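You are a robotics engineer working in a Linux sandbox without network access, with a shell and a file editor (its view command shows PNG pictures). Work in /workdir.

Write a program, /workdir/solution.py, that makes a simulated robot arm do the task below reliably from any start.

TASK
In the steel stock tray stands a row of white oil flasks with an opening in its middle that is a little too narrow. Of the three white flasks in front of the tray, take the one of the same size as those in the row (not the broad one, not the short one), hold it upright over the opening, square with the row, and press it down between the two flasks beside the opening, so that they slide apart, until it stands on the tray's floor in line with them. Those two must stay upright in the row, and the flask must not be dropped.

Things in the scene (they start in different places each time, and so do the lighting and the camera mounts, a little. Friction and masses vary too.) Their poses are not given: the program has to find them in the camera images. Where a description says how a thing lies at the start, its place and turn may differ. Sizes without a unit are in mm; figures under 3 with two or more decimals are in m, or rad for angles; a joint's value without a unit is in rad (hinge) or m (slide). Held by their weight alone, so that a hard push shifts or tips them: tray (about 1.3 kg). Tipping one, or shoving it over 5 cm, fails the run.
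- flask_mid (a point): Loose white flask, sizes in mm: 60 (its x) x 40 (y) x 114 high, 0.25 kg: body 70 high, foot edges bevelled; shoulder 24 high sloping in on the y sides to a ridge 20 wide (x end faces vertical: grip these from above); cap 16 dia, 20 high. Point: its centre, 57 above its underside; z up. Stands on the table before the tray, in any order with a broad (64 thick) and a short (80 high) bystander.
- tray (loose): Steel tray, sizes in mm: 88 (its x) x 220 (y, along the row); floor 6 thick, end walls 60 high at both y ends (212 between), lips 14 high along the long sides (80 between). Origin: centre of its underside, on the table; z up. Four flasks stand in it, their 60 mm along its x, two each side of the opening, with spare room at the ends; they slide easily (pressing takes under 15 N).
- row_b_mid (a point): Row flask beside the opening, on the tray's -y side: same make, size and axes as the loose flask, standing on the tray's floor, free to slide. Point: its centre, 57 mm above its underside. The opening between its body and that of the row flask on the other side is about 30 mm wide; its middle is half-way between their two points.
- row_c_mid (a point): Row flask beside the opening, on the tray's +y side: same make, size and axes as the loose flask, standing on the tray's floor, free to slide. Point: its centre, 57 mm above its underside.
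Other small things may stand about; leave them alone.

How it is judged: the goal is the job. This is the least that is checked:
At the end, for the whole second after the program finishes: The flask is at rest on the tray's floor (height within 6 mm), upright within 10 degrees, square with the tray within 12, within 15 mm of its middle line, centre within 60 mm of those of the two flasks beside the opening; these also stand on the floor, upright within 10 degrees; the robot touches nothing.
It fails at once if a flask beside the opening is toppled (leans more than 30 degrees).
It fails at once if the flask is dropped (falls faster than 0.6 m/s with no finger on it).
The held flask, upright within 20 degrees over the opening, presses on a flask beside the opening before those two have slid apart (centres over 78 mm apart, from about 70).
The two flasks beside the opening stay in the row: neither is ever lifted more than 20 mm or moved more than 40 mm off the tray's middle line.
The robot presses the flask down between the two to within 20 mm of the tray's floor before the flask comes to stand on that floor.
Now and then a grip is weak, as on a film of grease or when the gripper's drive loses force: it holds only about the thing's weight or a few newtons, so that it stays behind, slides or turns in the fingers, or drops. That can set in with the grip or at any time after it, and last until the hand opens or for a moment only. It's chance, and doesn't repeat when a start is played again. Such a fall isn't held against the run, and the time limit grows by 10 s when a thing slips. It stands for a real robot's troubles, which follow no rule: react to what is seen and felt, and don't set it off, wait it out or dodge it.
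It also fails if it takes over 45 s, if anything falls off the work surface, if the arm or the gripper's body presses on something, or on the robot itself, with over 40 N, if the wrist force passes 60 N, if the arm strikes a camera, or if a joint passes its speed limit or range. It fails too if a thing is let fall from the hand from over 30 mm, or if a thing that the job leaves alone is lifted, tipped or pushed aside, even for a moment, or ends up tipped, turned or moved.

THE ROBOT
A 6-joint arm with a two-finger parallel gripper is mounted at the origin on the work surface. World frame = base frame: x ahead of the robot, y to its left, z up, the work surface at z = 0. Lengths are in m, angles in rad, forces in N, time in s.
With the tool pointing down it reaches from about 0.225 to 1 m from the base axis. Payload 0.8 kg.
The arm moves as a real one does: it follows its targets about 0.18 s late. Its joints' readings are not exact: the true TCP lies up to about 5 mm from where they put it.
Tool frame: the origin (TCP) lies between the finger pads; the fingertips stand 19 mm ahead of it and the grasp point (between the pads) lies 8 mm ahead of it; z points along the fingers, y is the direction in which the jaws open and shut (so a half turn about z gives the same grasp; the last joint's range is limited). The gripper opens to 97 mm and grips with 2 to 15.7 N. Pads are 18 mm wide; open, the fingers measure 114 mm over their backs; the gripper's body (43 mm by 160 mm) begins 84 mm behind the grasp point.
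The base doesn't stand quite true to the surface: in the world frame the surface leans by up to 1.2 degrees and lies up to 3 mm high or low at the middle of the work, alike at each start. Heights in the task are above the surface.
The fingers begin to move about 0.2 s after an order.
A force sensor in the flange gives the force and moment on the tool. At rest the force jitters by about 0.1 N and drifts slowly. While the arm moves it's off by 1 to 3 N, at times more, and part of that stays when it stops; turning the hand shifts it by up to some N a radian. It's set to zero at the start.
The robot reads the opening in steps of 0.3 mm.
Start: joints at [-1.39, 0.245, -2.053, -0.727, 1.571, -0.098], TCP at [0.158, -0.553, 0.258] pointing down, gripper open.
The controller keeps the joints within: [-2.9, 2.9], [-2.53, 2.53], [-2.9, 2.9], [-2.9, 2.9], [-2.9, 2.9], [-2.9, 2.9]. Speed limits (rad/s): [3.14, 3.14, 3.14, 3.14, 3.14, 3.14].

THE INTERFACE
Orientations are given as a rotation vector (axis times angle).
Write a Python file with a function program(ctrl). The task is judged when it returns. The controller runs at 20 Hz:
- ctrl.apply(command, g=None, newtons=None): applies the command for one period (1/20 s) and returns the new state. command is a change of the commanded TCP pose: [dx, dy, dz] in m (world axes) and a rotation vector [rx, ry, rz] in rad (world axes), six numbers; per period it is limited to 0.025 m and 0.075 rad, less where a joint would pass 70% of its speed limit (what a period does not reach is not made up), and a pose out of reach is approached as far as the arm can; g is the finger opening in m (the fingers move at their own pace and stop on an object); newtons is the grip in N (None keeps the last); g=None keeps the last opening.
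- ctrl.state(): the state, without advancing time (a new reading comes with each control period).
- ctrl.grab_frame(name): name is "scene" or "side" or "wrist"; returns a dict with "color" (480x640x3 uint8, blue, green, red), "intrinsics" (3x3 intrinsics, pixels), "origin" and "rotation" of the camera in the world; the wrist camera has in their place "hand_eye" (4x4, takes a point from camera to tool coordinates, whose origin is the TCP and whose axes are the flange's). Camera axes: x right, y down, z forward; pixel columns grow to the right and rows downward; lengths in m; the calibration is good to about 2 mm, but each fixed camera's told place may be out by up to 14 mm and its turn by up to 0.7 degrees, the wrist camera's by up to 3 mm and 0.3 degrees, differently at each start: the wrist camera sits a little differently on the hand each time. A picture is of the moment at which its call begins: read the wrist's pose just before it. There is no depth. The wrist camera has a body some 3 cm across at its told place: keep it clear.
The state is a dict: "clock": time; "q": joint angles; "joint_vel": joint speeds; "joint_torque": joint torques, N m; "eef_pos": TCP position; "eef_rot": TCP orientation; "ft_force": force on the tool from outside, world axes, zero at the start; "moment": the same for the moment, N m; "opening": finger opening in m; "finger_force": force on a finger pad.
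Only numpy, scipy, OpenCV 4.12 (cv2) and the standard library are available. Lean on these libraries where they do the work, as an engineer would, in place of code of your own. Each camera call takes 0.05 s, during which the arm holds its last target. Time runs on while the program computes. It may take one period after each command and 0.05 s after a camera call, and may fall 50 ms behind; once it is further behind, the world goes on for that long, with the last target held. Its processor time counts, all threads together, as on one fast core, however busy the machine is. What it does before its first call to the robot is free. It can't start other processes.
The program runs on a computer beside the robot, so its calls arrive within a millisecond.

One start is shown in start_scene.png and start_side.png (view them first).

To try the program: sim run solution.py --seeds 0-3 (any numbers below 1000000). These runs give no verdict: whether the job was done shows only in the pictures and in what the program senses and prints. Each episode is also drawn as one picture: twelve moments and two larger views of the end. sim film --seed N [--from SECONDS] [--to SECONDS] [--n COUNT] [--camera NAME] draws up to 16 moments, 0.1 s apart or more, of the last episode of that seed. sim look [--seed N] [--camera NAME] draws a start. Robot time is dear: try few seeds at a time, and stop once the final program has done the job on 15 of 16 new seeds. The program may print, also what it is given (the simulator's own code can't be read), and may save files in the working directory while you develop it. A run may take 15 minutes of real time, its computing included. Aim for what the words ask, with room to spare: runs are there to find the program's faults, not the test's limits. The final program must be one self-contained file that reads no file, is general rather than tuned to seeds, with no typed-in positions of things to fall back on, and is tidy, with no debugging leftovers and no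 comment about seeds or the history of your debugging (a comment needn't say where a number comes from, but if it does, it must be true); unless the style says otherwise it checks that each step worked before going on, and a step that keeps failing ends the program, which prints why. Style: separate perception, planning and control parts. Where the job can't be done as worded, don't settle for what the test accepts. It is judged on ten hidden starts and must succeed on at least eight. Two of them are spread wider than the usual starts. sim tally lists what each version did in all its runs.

View /workdir/start_scene.png

View /workdir/start_side.png

```bash
cd /workdir; ls -la; sim --help; sim run --help; sim look --help; sim film --help; nproc; python3 -c "import cv2,scipy,numpy;print(cv2.__version__,scipy.__version__,numpy.__version__)"
```

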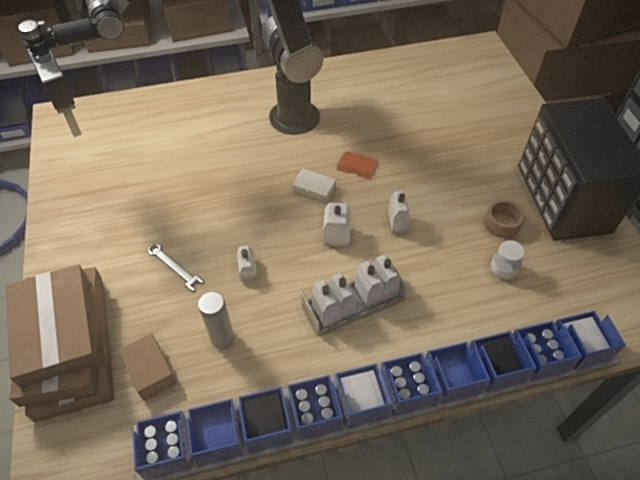

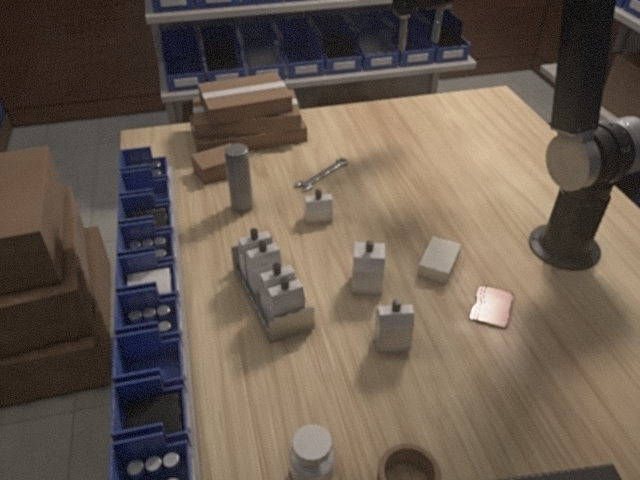

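```text
total 896
drwxr-xr-x  3 agent agent   4096 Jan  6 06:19 .
drwxr-xr-x 23 root  root    4096 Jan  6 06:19 ..
drwxr-xr-x  2 agent agent   4096 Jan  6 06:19 pics
-rw-r--r--  1 agent agent 452547 Jan  1  1970 start_scene.png
-rw-r--r--  1 agent agent 447997 Jan  1  1970 start_side.png
usage: sim [-h] {run,look,film,tally} ...

positional arguments:
  {run,look,film,tally}

options:
  -h, --help            show this help message and exit
usage: sim run [-h] [--seeds SEEDS] [--film] program

positional arguments:
  program

options:
  -h, --help     show this help message and exit
  --seeds SEEDS
  --film
usage: sim look [-h] [--seed SEED] [--camera CAMERA]

options:
  -h, --help       show this help message and exit
  --seed SEED
  --camera CAMERA
usage: sim film [-h] [--seed SEED] [--from START] [--to STOP] [--n N]
                [--camera CAMERA]

options:
  -h, --help       show this help message and exit
  --seed SEED
  --from START
  --to STOP
  --n N
  --camera CAMERA
4
4.12.0 1.16.1 2.3.5
```

```bash
cd /workdir; cat > p0.py <<'E'
import numpy as np, cv2, pickle, time
def program(ctrl):
    s=ctrl.state(); print(s)
    d={}
    for n in ("scene","side","wrist"):
        f=ctrl.grab_frame(n); d[n]=f
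        print(n,{k:v for k,v in f.items() if k!='color'})
    pickle.dump(d,open('d0_%d.pkl'%int(time.time()*1000),'wb'))
E
sim run p0.py --seeds 0; for i in 1 2 3 4 5 6; do sim look --seed $i; done; ls . pics
```

```text
seed 0: ran (1.45 s)
  peaks (forces smoothed over 0.04 s; joint_speed as a share of its limit): {'wrist_N': 0.01, 'joint_speed': 0.0}
  printed:
    {'clock': 0.0, 'q': array([-1.39041949,  0.2457956 , -2.0532182 , -0.72615104,  1.57079682,
           -0.09842763]), 'joint_vel': array([ 0.00104676, -0.00051746, -0.00203234, -0.00076576, -0.00144939,
           -0.00019578]), 'joint_torque': array([ 1.38296789e-01, -1.37876111e+01,  7.98658856e+00, -1.49873266e+00,
            1.19244416e-03,  2.46080473e-03]), 'eef_pos': array([ 0.15813178, -0.55231893,  0.25673217]), 'eef_rot': array([-2.50744468e+00,  1.89037627e+00,  2.38572589e-03]), 'ft_force': array([0., 0., 0.]), 'moment': array([-6.63760485e-05, -9.33932208e-04,  5.64945305e-04]), 'finger_force': 0.0, 'opening': 0.09669599999999999}
    scene {'intrinsics': array([[578.22850801,   0.        , 328.44454026],
           [  0.        , 578.22850801, 240.32483784],
           [  0.        ,   0.        ,   1.        ]]), 'origin': array([ 1.28236917, -0.23886509,  1.17158931]), 'rotation': array([-2.05703692, -1.59004602,  0.5127798 ])}
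    side {'intrinsics': array([[579.437091  ,   0.        , 319.70001179],
           [  0.        , 579.437091  , 242.08395706],
           [  0.        ,   0.        ,   1.        ]]), 'origin': array([0.72264536, 0.79507939, 0.8408914 ]), 'rotation': array([-0.29941433, -2.77130223,  1.22532475])}
    wrist {'intrinsics': array([[343.23874991,   0.        , 313.6131011 ],
           [  0.        , 343.23874991, 238.40915773],
           [  0.        ,   0.        ,   1.        ]]), 'hand_eye': array([[-1.09118517e-03, -9.58215412e-01, -2.86045510e-01,
             7.75972205e-02],
           [ 9.99999370e-01, -9.70272172e-04, -5.64437233e-04,
            -1.78554364e-02],
           [ 2.63310457e-04, -2.86045946e-01,  9.58215867e-01,
            -1.33451953e-01],
           [ 0.00000000e+00,  0.00000000e+00,  0.00000000e+00,
             1.00000000e+00]])}
1 run
picture: /workdir/pics/look_1.png
picture: /workdir/pics/look_2.png
picture: /workdir/pics/look_3.png
picture: /workdir/pics/look_4.png
picture: /workdir/pics/look_5.png
picture: /workdir/pics/look_6.png
.:
d0_1799216416151.pkl
p0.py
pics
start_scene.png
start_side.png

pics:
look_1.png
look_2.png
look_3.png
look_4.png
look_5.png
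look_6.png
```

```bash
cd /workdir; python3 -c "
import cv2,numpy as np,pickle,glob
im=[cv2.imread(f'pics/look_{i}.png') for i in range(1,7)]
print([i.shape for i in im])
cv2.imwrite('m.png',np.vstack([np.hstack(im[:3]),np.hstack(im[3:])]))
d=pickle.load(open(glob.glob('d0*')[0],'rb'))
cv2.imwrite('m2.png',np.hstack([d[k]['color'] for k in d]))
"
```

View /workdir/m.png

View /workdir/m2.png

```text
[(480, 640, 3), (480, 640, 3), (480, 640, 3), (480, 640, 3), (480, 640, 3), (480, 640, 3)]
```

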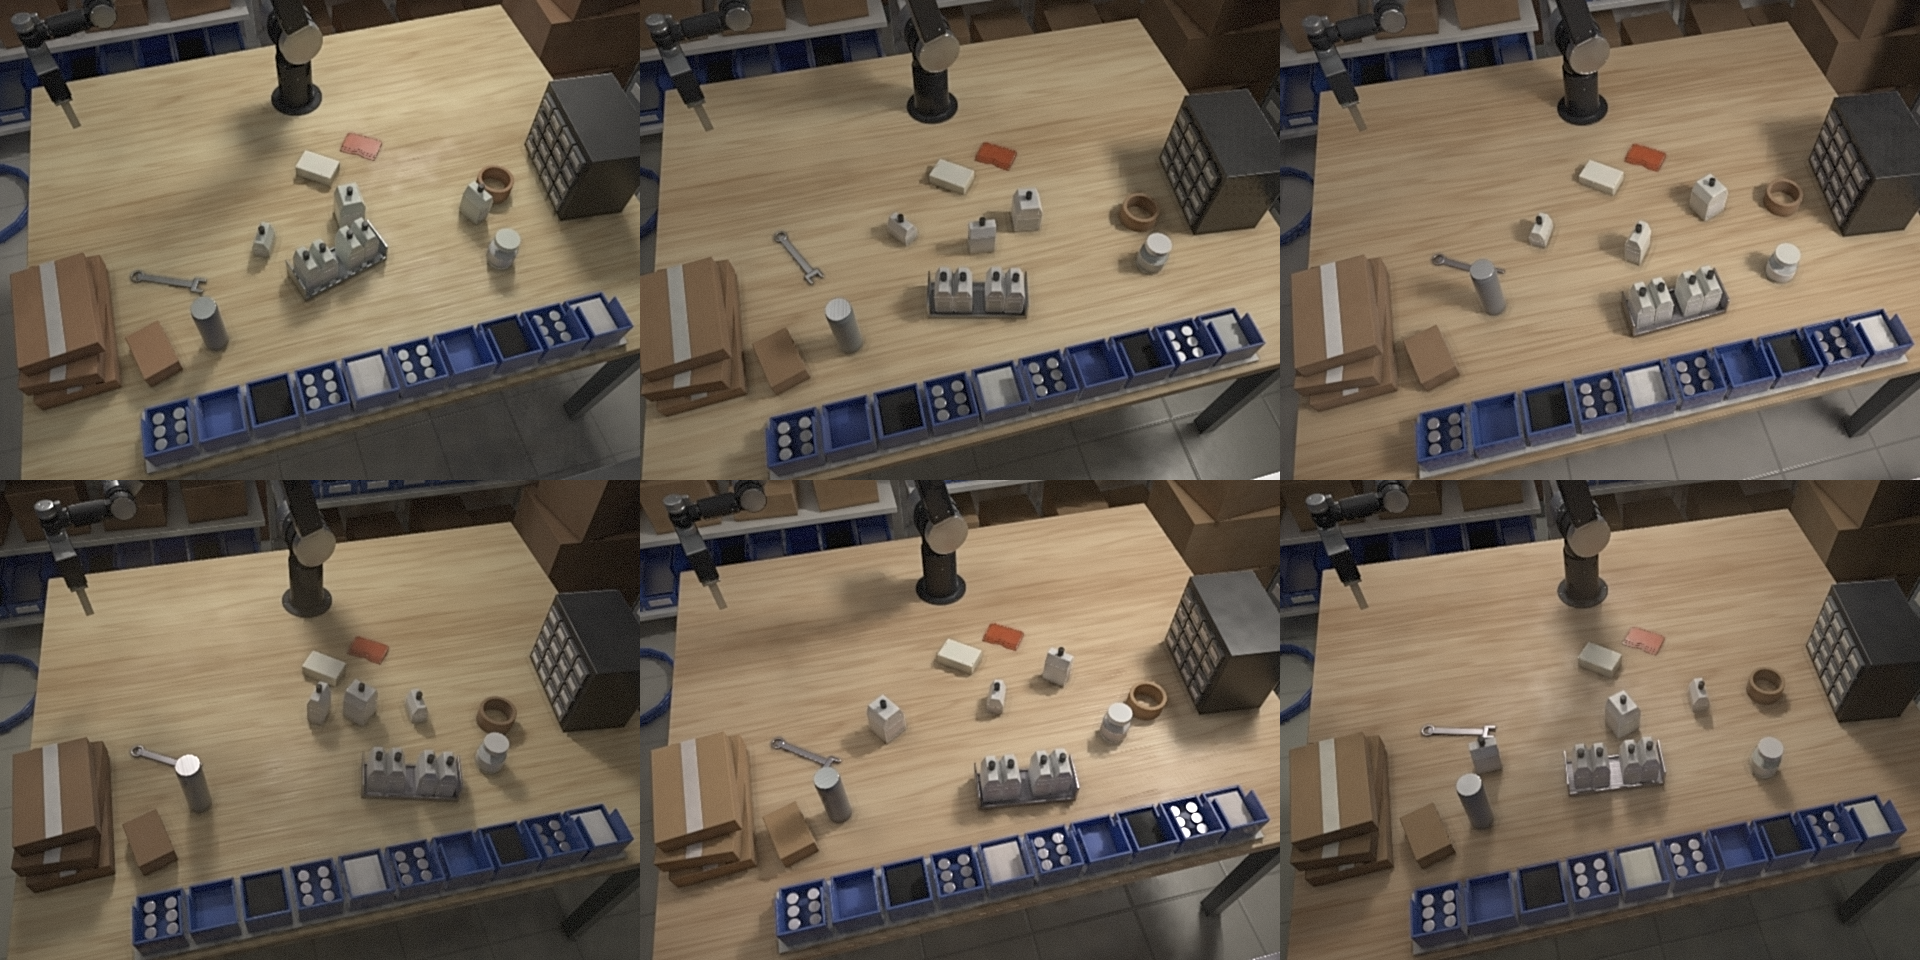

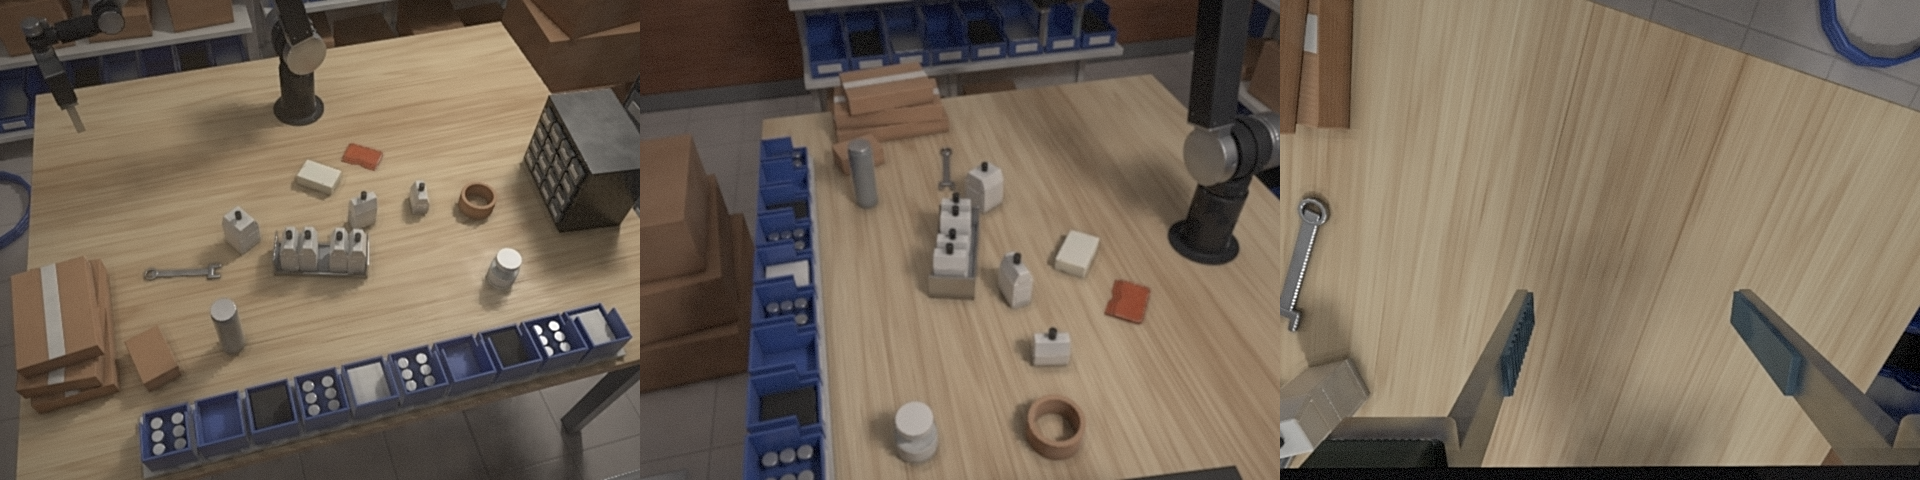

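```bash
cd /workdir; mkdir -p data; cat > p1.py <<'E'
import numpy as np, cv2, pickle, time
from scipy.spatial.transform import Rotation as Ro
def down(yaw,tilt=0): return Ro.from_euler('z',yaw)*Ro.from_euler('y',-tilt)*Ro.from_euler('x',np.pi)
def program(ctrl):
    s=ctrl.state(); P=s['eef_pos'].copy(); R=Ro.from_rotvec(s['eef_rot'])
    out=[]
    def grab(n):
        s=ctrl.state(); f=ctrl.grab_frame(n); f['state']=s; f['name']=n; out.append(f)
    def go(p,r):
        nonlocal P,R
        p=np.array(p); d=p-P; w=(r*R.inv()).as_rotvec()
        n=int(max(np.linalg.norm(d)/0.3,np.linalg.norm(w)/0.9,0.3)*1.5*20)
        u=np.linspace(0,1,n+1); u=u*u*(3-2*u)
        for k in np.diff(u): ctrl.apply(np.r_[d*k,w*k])
        P,R=p,r; e=[]
        for i in range(12):
            s=ctrl.apply(np.zeros(6)); e.append(np.linalg.norm(s['eef_pos']-P)*1e3)
        print(round(s['clock'],2),np.round(e,1),np.round((s['eef_pos']-P)*1e3,1),np.round((Ro.from_rotvec(s['eef_rot'])*R.inv()).as_rotvec(),4),s['q'].round(2),s['ft_force'].round(2))
    grab('scene');grab('side')
    go([.45,-.15,.33],down(0,.25)); grab('wrist')
    go([.45,.12,.33],down(0,.25)); grab('wrist')
    go([.45,.12,.2],down(0,0)); grab('wrist')
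    go([.45,-.08,.2],down(0,0)); grab('wrist')
    go([.62,0,.2],down(0,0)); grab('wrist')
    go([.62,0,.2],down(-1.57,0)); grab('wrist')
    pickle.dump(out,open('data/s_%d.pkl'%int(time.time()*1000),'wb'))
E
sim run p1.py --seeds 0-2; ls data; python3 -c "
import cv2,numpy as np,pickle,glob
for j,f in enumerate(sorted(glob.glob('data/s_*'))):
  d=pickle.load(open(f,'rb')); im=[x['color'] for x in d[2:]]
  cv2.imwrite(f'm{j}.png',np.vstack([np.hstack(im[:3]),np.hstack(im[3:])]))
"
```

View /workdir/m0.png

View /workdir/m1.png

```text
seed 0: ran (14.3 s)
  peaks (forces smoothed over 0.04 s; joint_speed as a share of its limit): {'wrist_N': 0.85, 'joint_speed': 0.29}
  printed:
    3.2 [5.7 3.5 2.1 1.4 1.1 0.9 0.8 0.8 0.9 0.9 0.9 0.9] [-0.1 -0.6  0.7] [-0.0002 -0.0019 -0.0003] [-0.49 -0.09 -2.31 -0.88  1.69 -0.48] [-8.9  -4.77 -2.35]
    5.2 [8.8 5.  2.9 1.8 1.4 1.2 1.1 1.1 1.1 1.1 1.1 1.1] [ 0.1 -0.8  0.8] [-0.0001 -0.0022 -0.0006] [ 0.15 -0.1  -2.34 -0.92  1.53  0.15] [-9.73 -4.88 -2.52]
    6.5 [18.9 11.9  7.7  5.4  4.1  3.5  2.9  2.5  2.2  2.   1.9  1.8] [ 0.5 -0.3  1.7] [-0.0002 -0.0042 -0.    ] [ 0.14  0.17 -2.37 -0.97  1.57  0.14] [-9.57 -4.2   0.07]
    8.15 [12.7  8.   4.7  2.9  1.9  1.3  0.9  0.7  0.6  0.6  0.6  0.6] [-0.1 -0.   0.6] [-0.0001 -0.0019  0.0007] [-0.3   0.15 -2.39 -0.97  1.57 -0.3 ] [-9.49 -4.04 -0.11]
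    9.7 [13.9  8.5  5.3  3.6  2.7  2.1  1.8  1.5  1.4  1.3  1.2  1.2] [-0.  -0.6  1. ] [ 0.0003 -0.0024 -0.0003] [-0.09  0.41 -2.   -0.84  1.57 -0.09] [-9.83 -5.29 -0.34]
    12.95 [0.6 0.6 0.6 0.6 0.6 0.6 0.6 0.6 0.7 0.7 0.7 0.7] [ 0.  -0.4  0.5] [-0.002   0.0006 -0.    ] [-0.09  0.41 -2.   -0.83  1.57  1.48] [ 2.34 -0.37 -0.3 ]
seed 1: ran (14.3 s)
  peaks (forces smoothed over 0.04 s; joint_speed as a share of its limit): {'wrist_N': 0.85, 'joint_speed': 0.29}
  printed:
    3.2 [5.7 3.5 2.2 1.4 1.1 0.9 0.8 0.8 0.9 0.9 0.9 0.9] [-0.1 -0.6  0.7] [-0.0002 -0.0019 -0.0003] [-0.49 -0.09 -2.31 -0.88  1.69 -0.48] [0.56 7.42 1.27]
    5.2 [8.8 5.1 2.9 1.9 1.4 1.2 1.1 1.1 1.1 1.1 1.1 1.1] [ 0.1 -0.8  0.8] [-0.0001 -0.0022 -0.0006] [ 0.15 -0.1  -2.34 -0.92  1.53  0.15] [0.94 6.96 1.68]
    6.5 [18.9 12.   7.7  5.4  4.1  3.4  3.   2.6  2.3  2.   1.9  1.8] [ 0.5 -0.3  1.7] [-0.0001 -0.0042  0.    ] [ 0.14  0.17 -2.37 -0.97  1.57  0.14] [2.18 7.06 0.02]
    8.15 [12.7  7.9  4.7  2.8  1.9  1.3  1.   0.7  0.6  0.6  0.6  0.6] [-0.1 -0.   0.6] [-0.0001 -0.0019  0.0007] [-0.3   0.15 -2.39 -0.97  1.57 -0.3 ] [2.29 7.15 0.54]
    9.7 [13.9  8.5  5.3  3.6  2.7  2.1  1.8  1.6  1.4  1.3  1.2  1.2] [-0.  -0.6  1. ] [ 0.0002 -0.0024 -0.0003] [-0.09  0.41 -2.   -0.84  1.57 -0.09] [2.24 7.12 0.46]
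    12.95 [0.6 0.6 0.6 0.6 0.7 0.7 0.7 0.7 0.7 0.7 0.7 0.7] [ 0.  -0.4  0.5] [-0.002   0.0006 -0.    ] [-0.09  0.41 -2.   -0.83  1.57  1.48] [-1.8   0.03  1.15]
seed 2: ran (14.3 s)
  peaks (forces smoothed over 0.04 s; joint_speed as a share of its limit): {'wrist_N': 0.85, 'joint_speed': 0.29}
  printed:
    3.2 [5.7 3.5 2.2 1.4 1.1 0.9 0.9 0.9 0.9 0.9 0.9 0.9] [-0.1 -0.6  0.7] [-0.0002 -0.0019 -0.0004] [-0.49 -0.09 -2.31 -0.88  1.69 -0.48] [-0.76  1.98  0.06]
    5.2 [8.8 5.1 2.9 1.9 1.4 1.2 1.1 1.1 1.1 1.1 1.1 1.1] [ 0.1 -0.8  0.8] [-0.0001 -0.0022 -0.0006] [ 0.15 -0.1  -2.34 -0.92  1.53  0.15] [-0.46  2.31  0.06]
    6.5 [18.9 12.   7.7  5.4  4.1  3.4  3.   2.5  2.2  2.   1.9  1.8] [ 0.5 -0.3  1.7] [-0.0001 -0.0042  0.    ] [ 0.14  0.17 -2.37 -0.97  1.57  0.14] [-0.75  1.79 -0.42]
    8.15 [12.8  7.9  4.7  2.9  1.9  1.3  1.   0.7  0.6  0.6  0.6  0.6] [-0.1 -0.   0.6] [-0.0001 -0.0019  0.0007] [-0.3   0.15 -2.39 -0.97  1.57 -0.3 ] [-0.21  2.29  0.25]
    9.7 [13.9  8.5  5.3  3.7  2.7  2.1  1.8  1.5  1.4  1.3  1.2  1.2] [-0.  -0.6  1. ] [ 0.0003 -0.0024 -0.0002] [-0.09  0.41 -2.   -0.84  1.57 -0.09] [-0.71  1.92  0.42]
    12.95 [0.6 0.6 0.6 0.6 0.7 0.6 0.7 0.6 0.7 0.7 0.7 0.7] [ 0.  -0.5  0.5] [-0.002   0.0007 -0.    ] [-0.09  0.41 -2.   -0.83  1.57  1.48] [-0.18 -1.39  0.11]
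seed 0 drawn, picture: /workdir/pics/film_4_0.png
seed 1 drawn, picture: /workdir/pics/film_4_1.png
seed 2 drawn, picture: /workdir/pics/film_4_2.png
3 run
s_1799216523384.pkl
s_1799216523756.pkl
s_1799216524300.pkl
```

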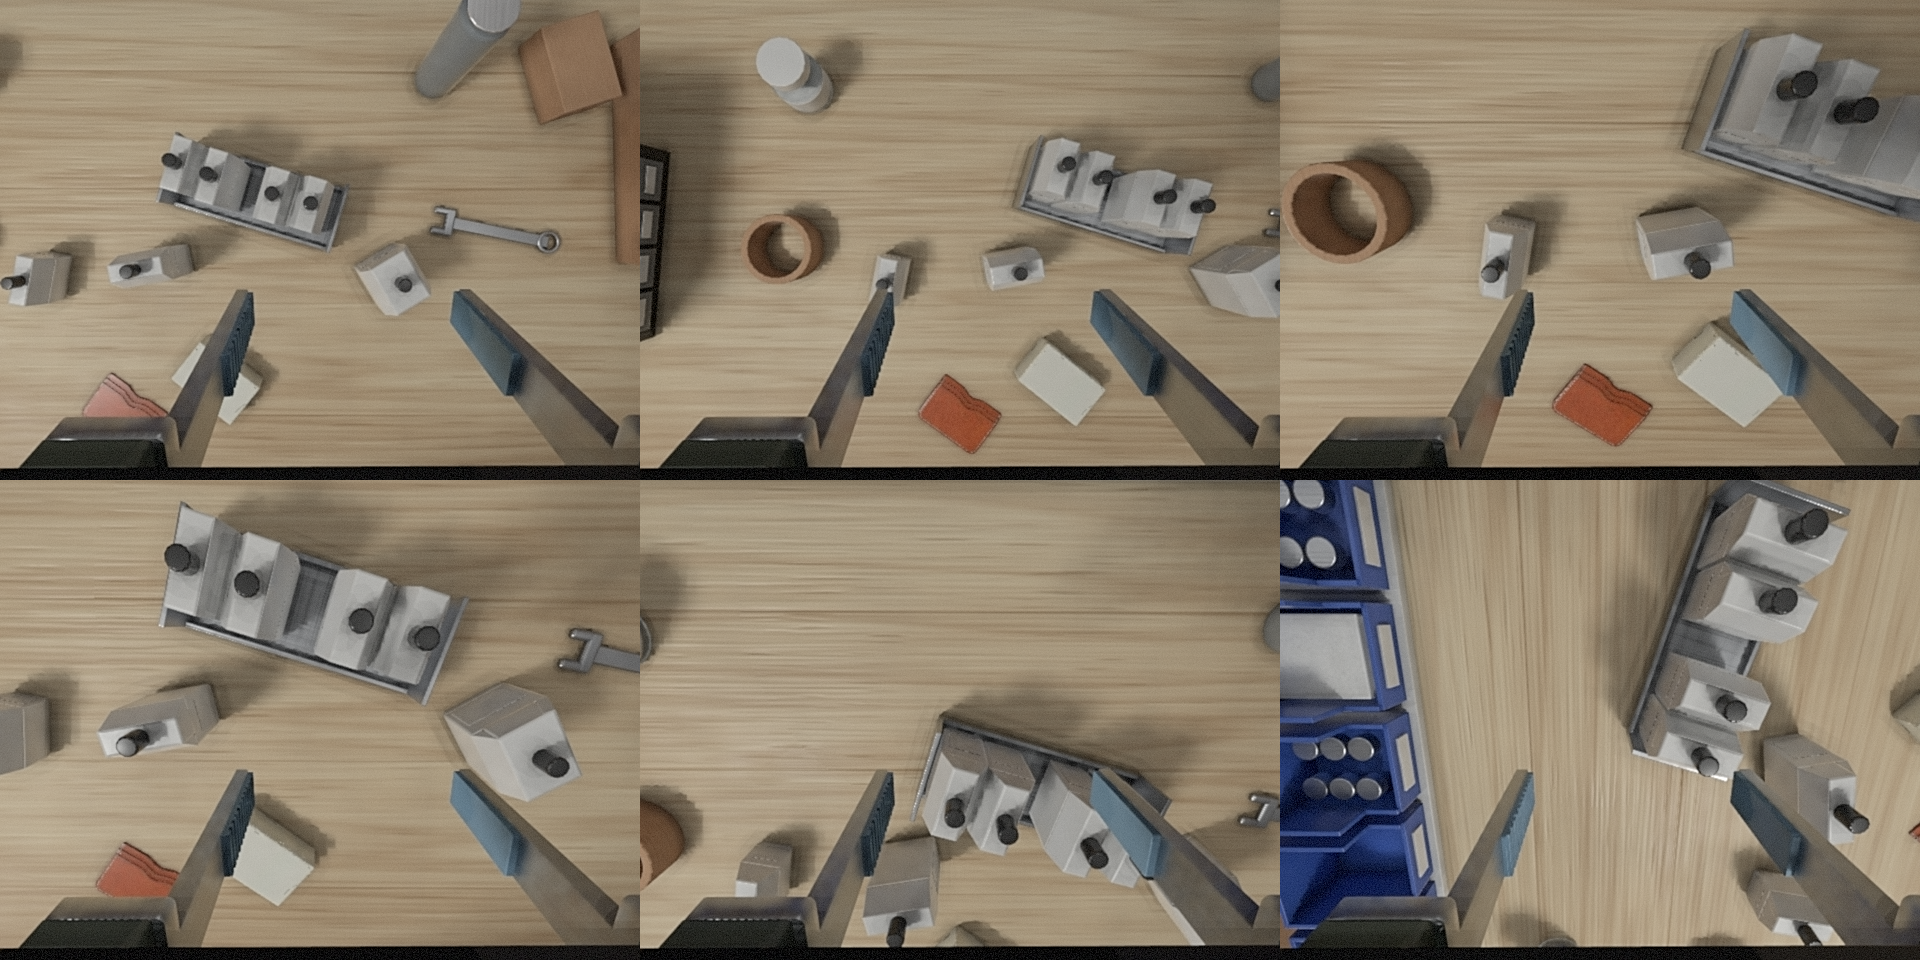

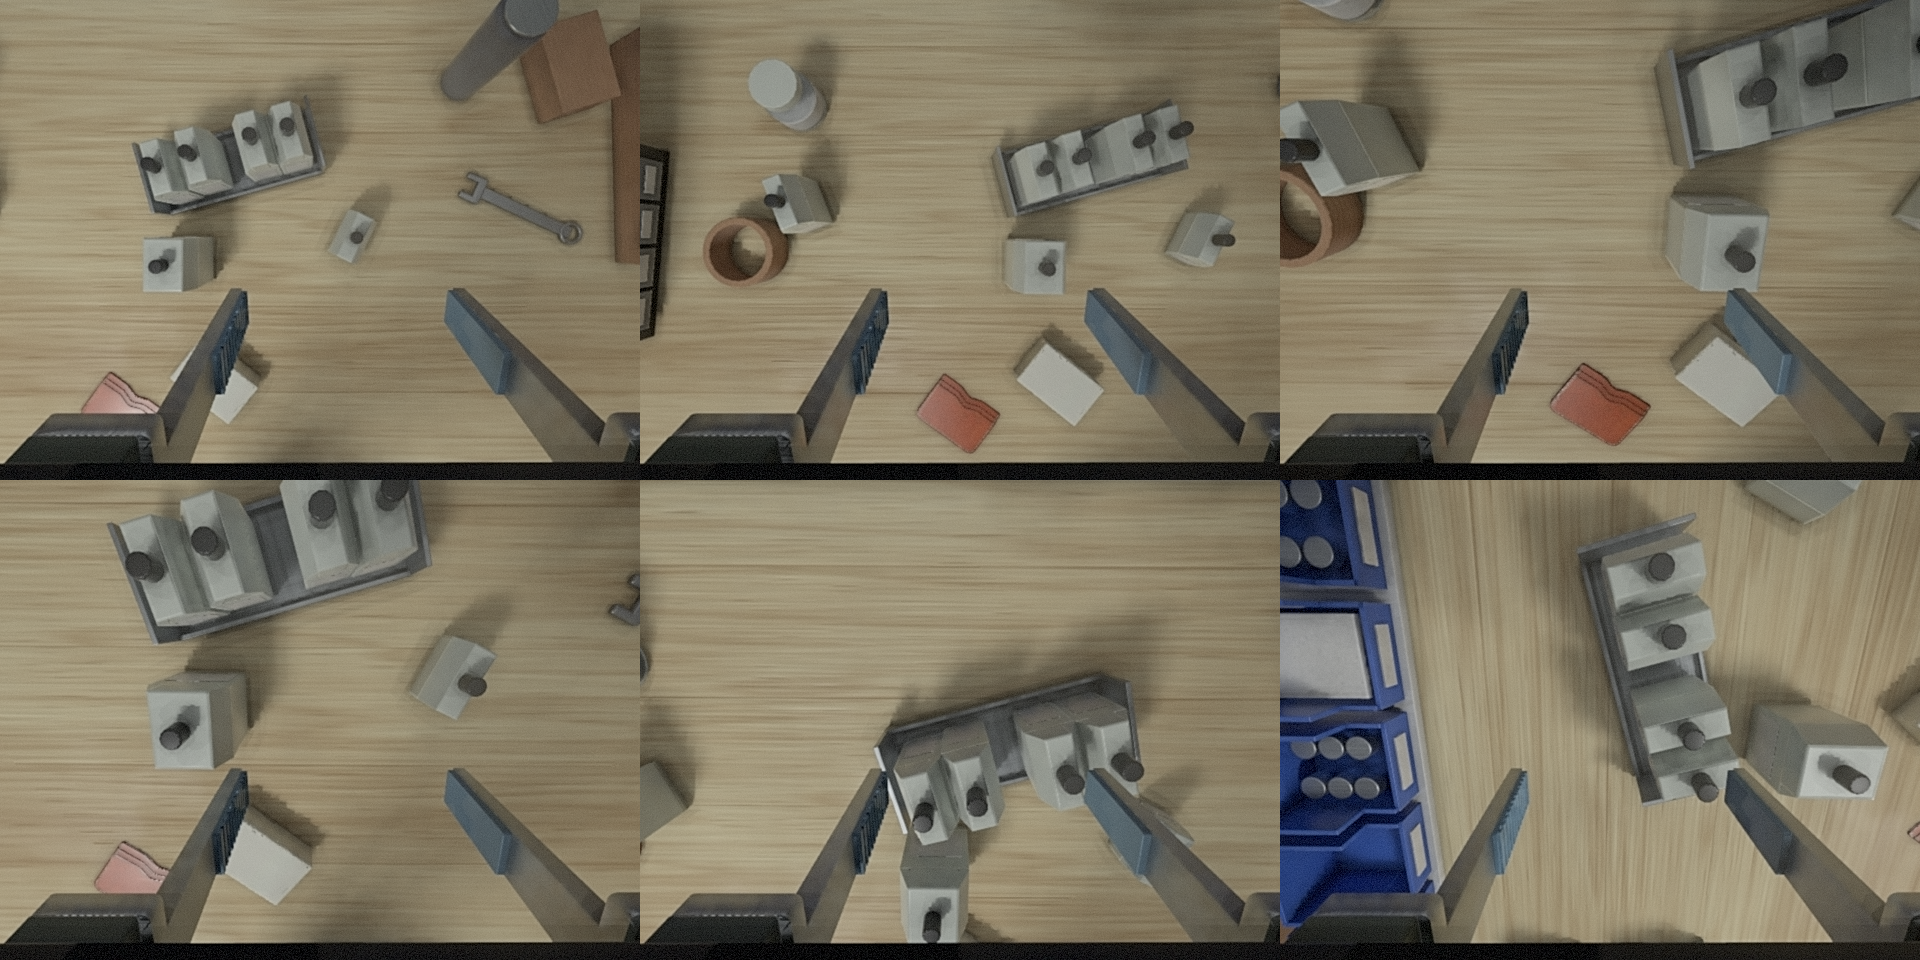

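```bash
cd /workdir; python3 -c "
import cv2,numpy as np,pickle,glob
F=sorted(glob.glob('data/s_*'))
D=[pickle.load(open(f,'rb')) for f in F]
z=lambda im,x,y,w,h,s: cv2.resize(im[y:y+h,x:x+w],None,fx=s,fy=s,interpolation=cv2.INTER_CUBIC)
a=z(D[0][5]['color'],80,10,520,320,3)
cv2.imwrite('a.png',a)
b=np.vstack([np.hstack([z(D[i][0]['color'],200,150,320,180,3),z(D[i][1]['color'],220,150,240,240,2.25)]) for i in range(3)])
cv2.imwrite('b.png',b)
"
```

View /workdir/a.png

View /workdir/b.png

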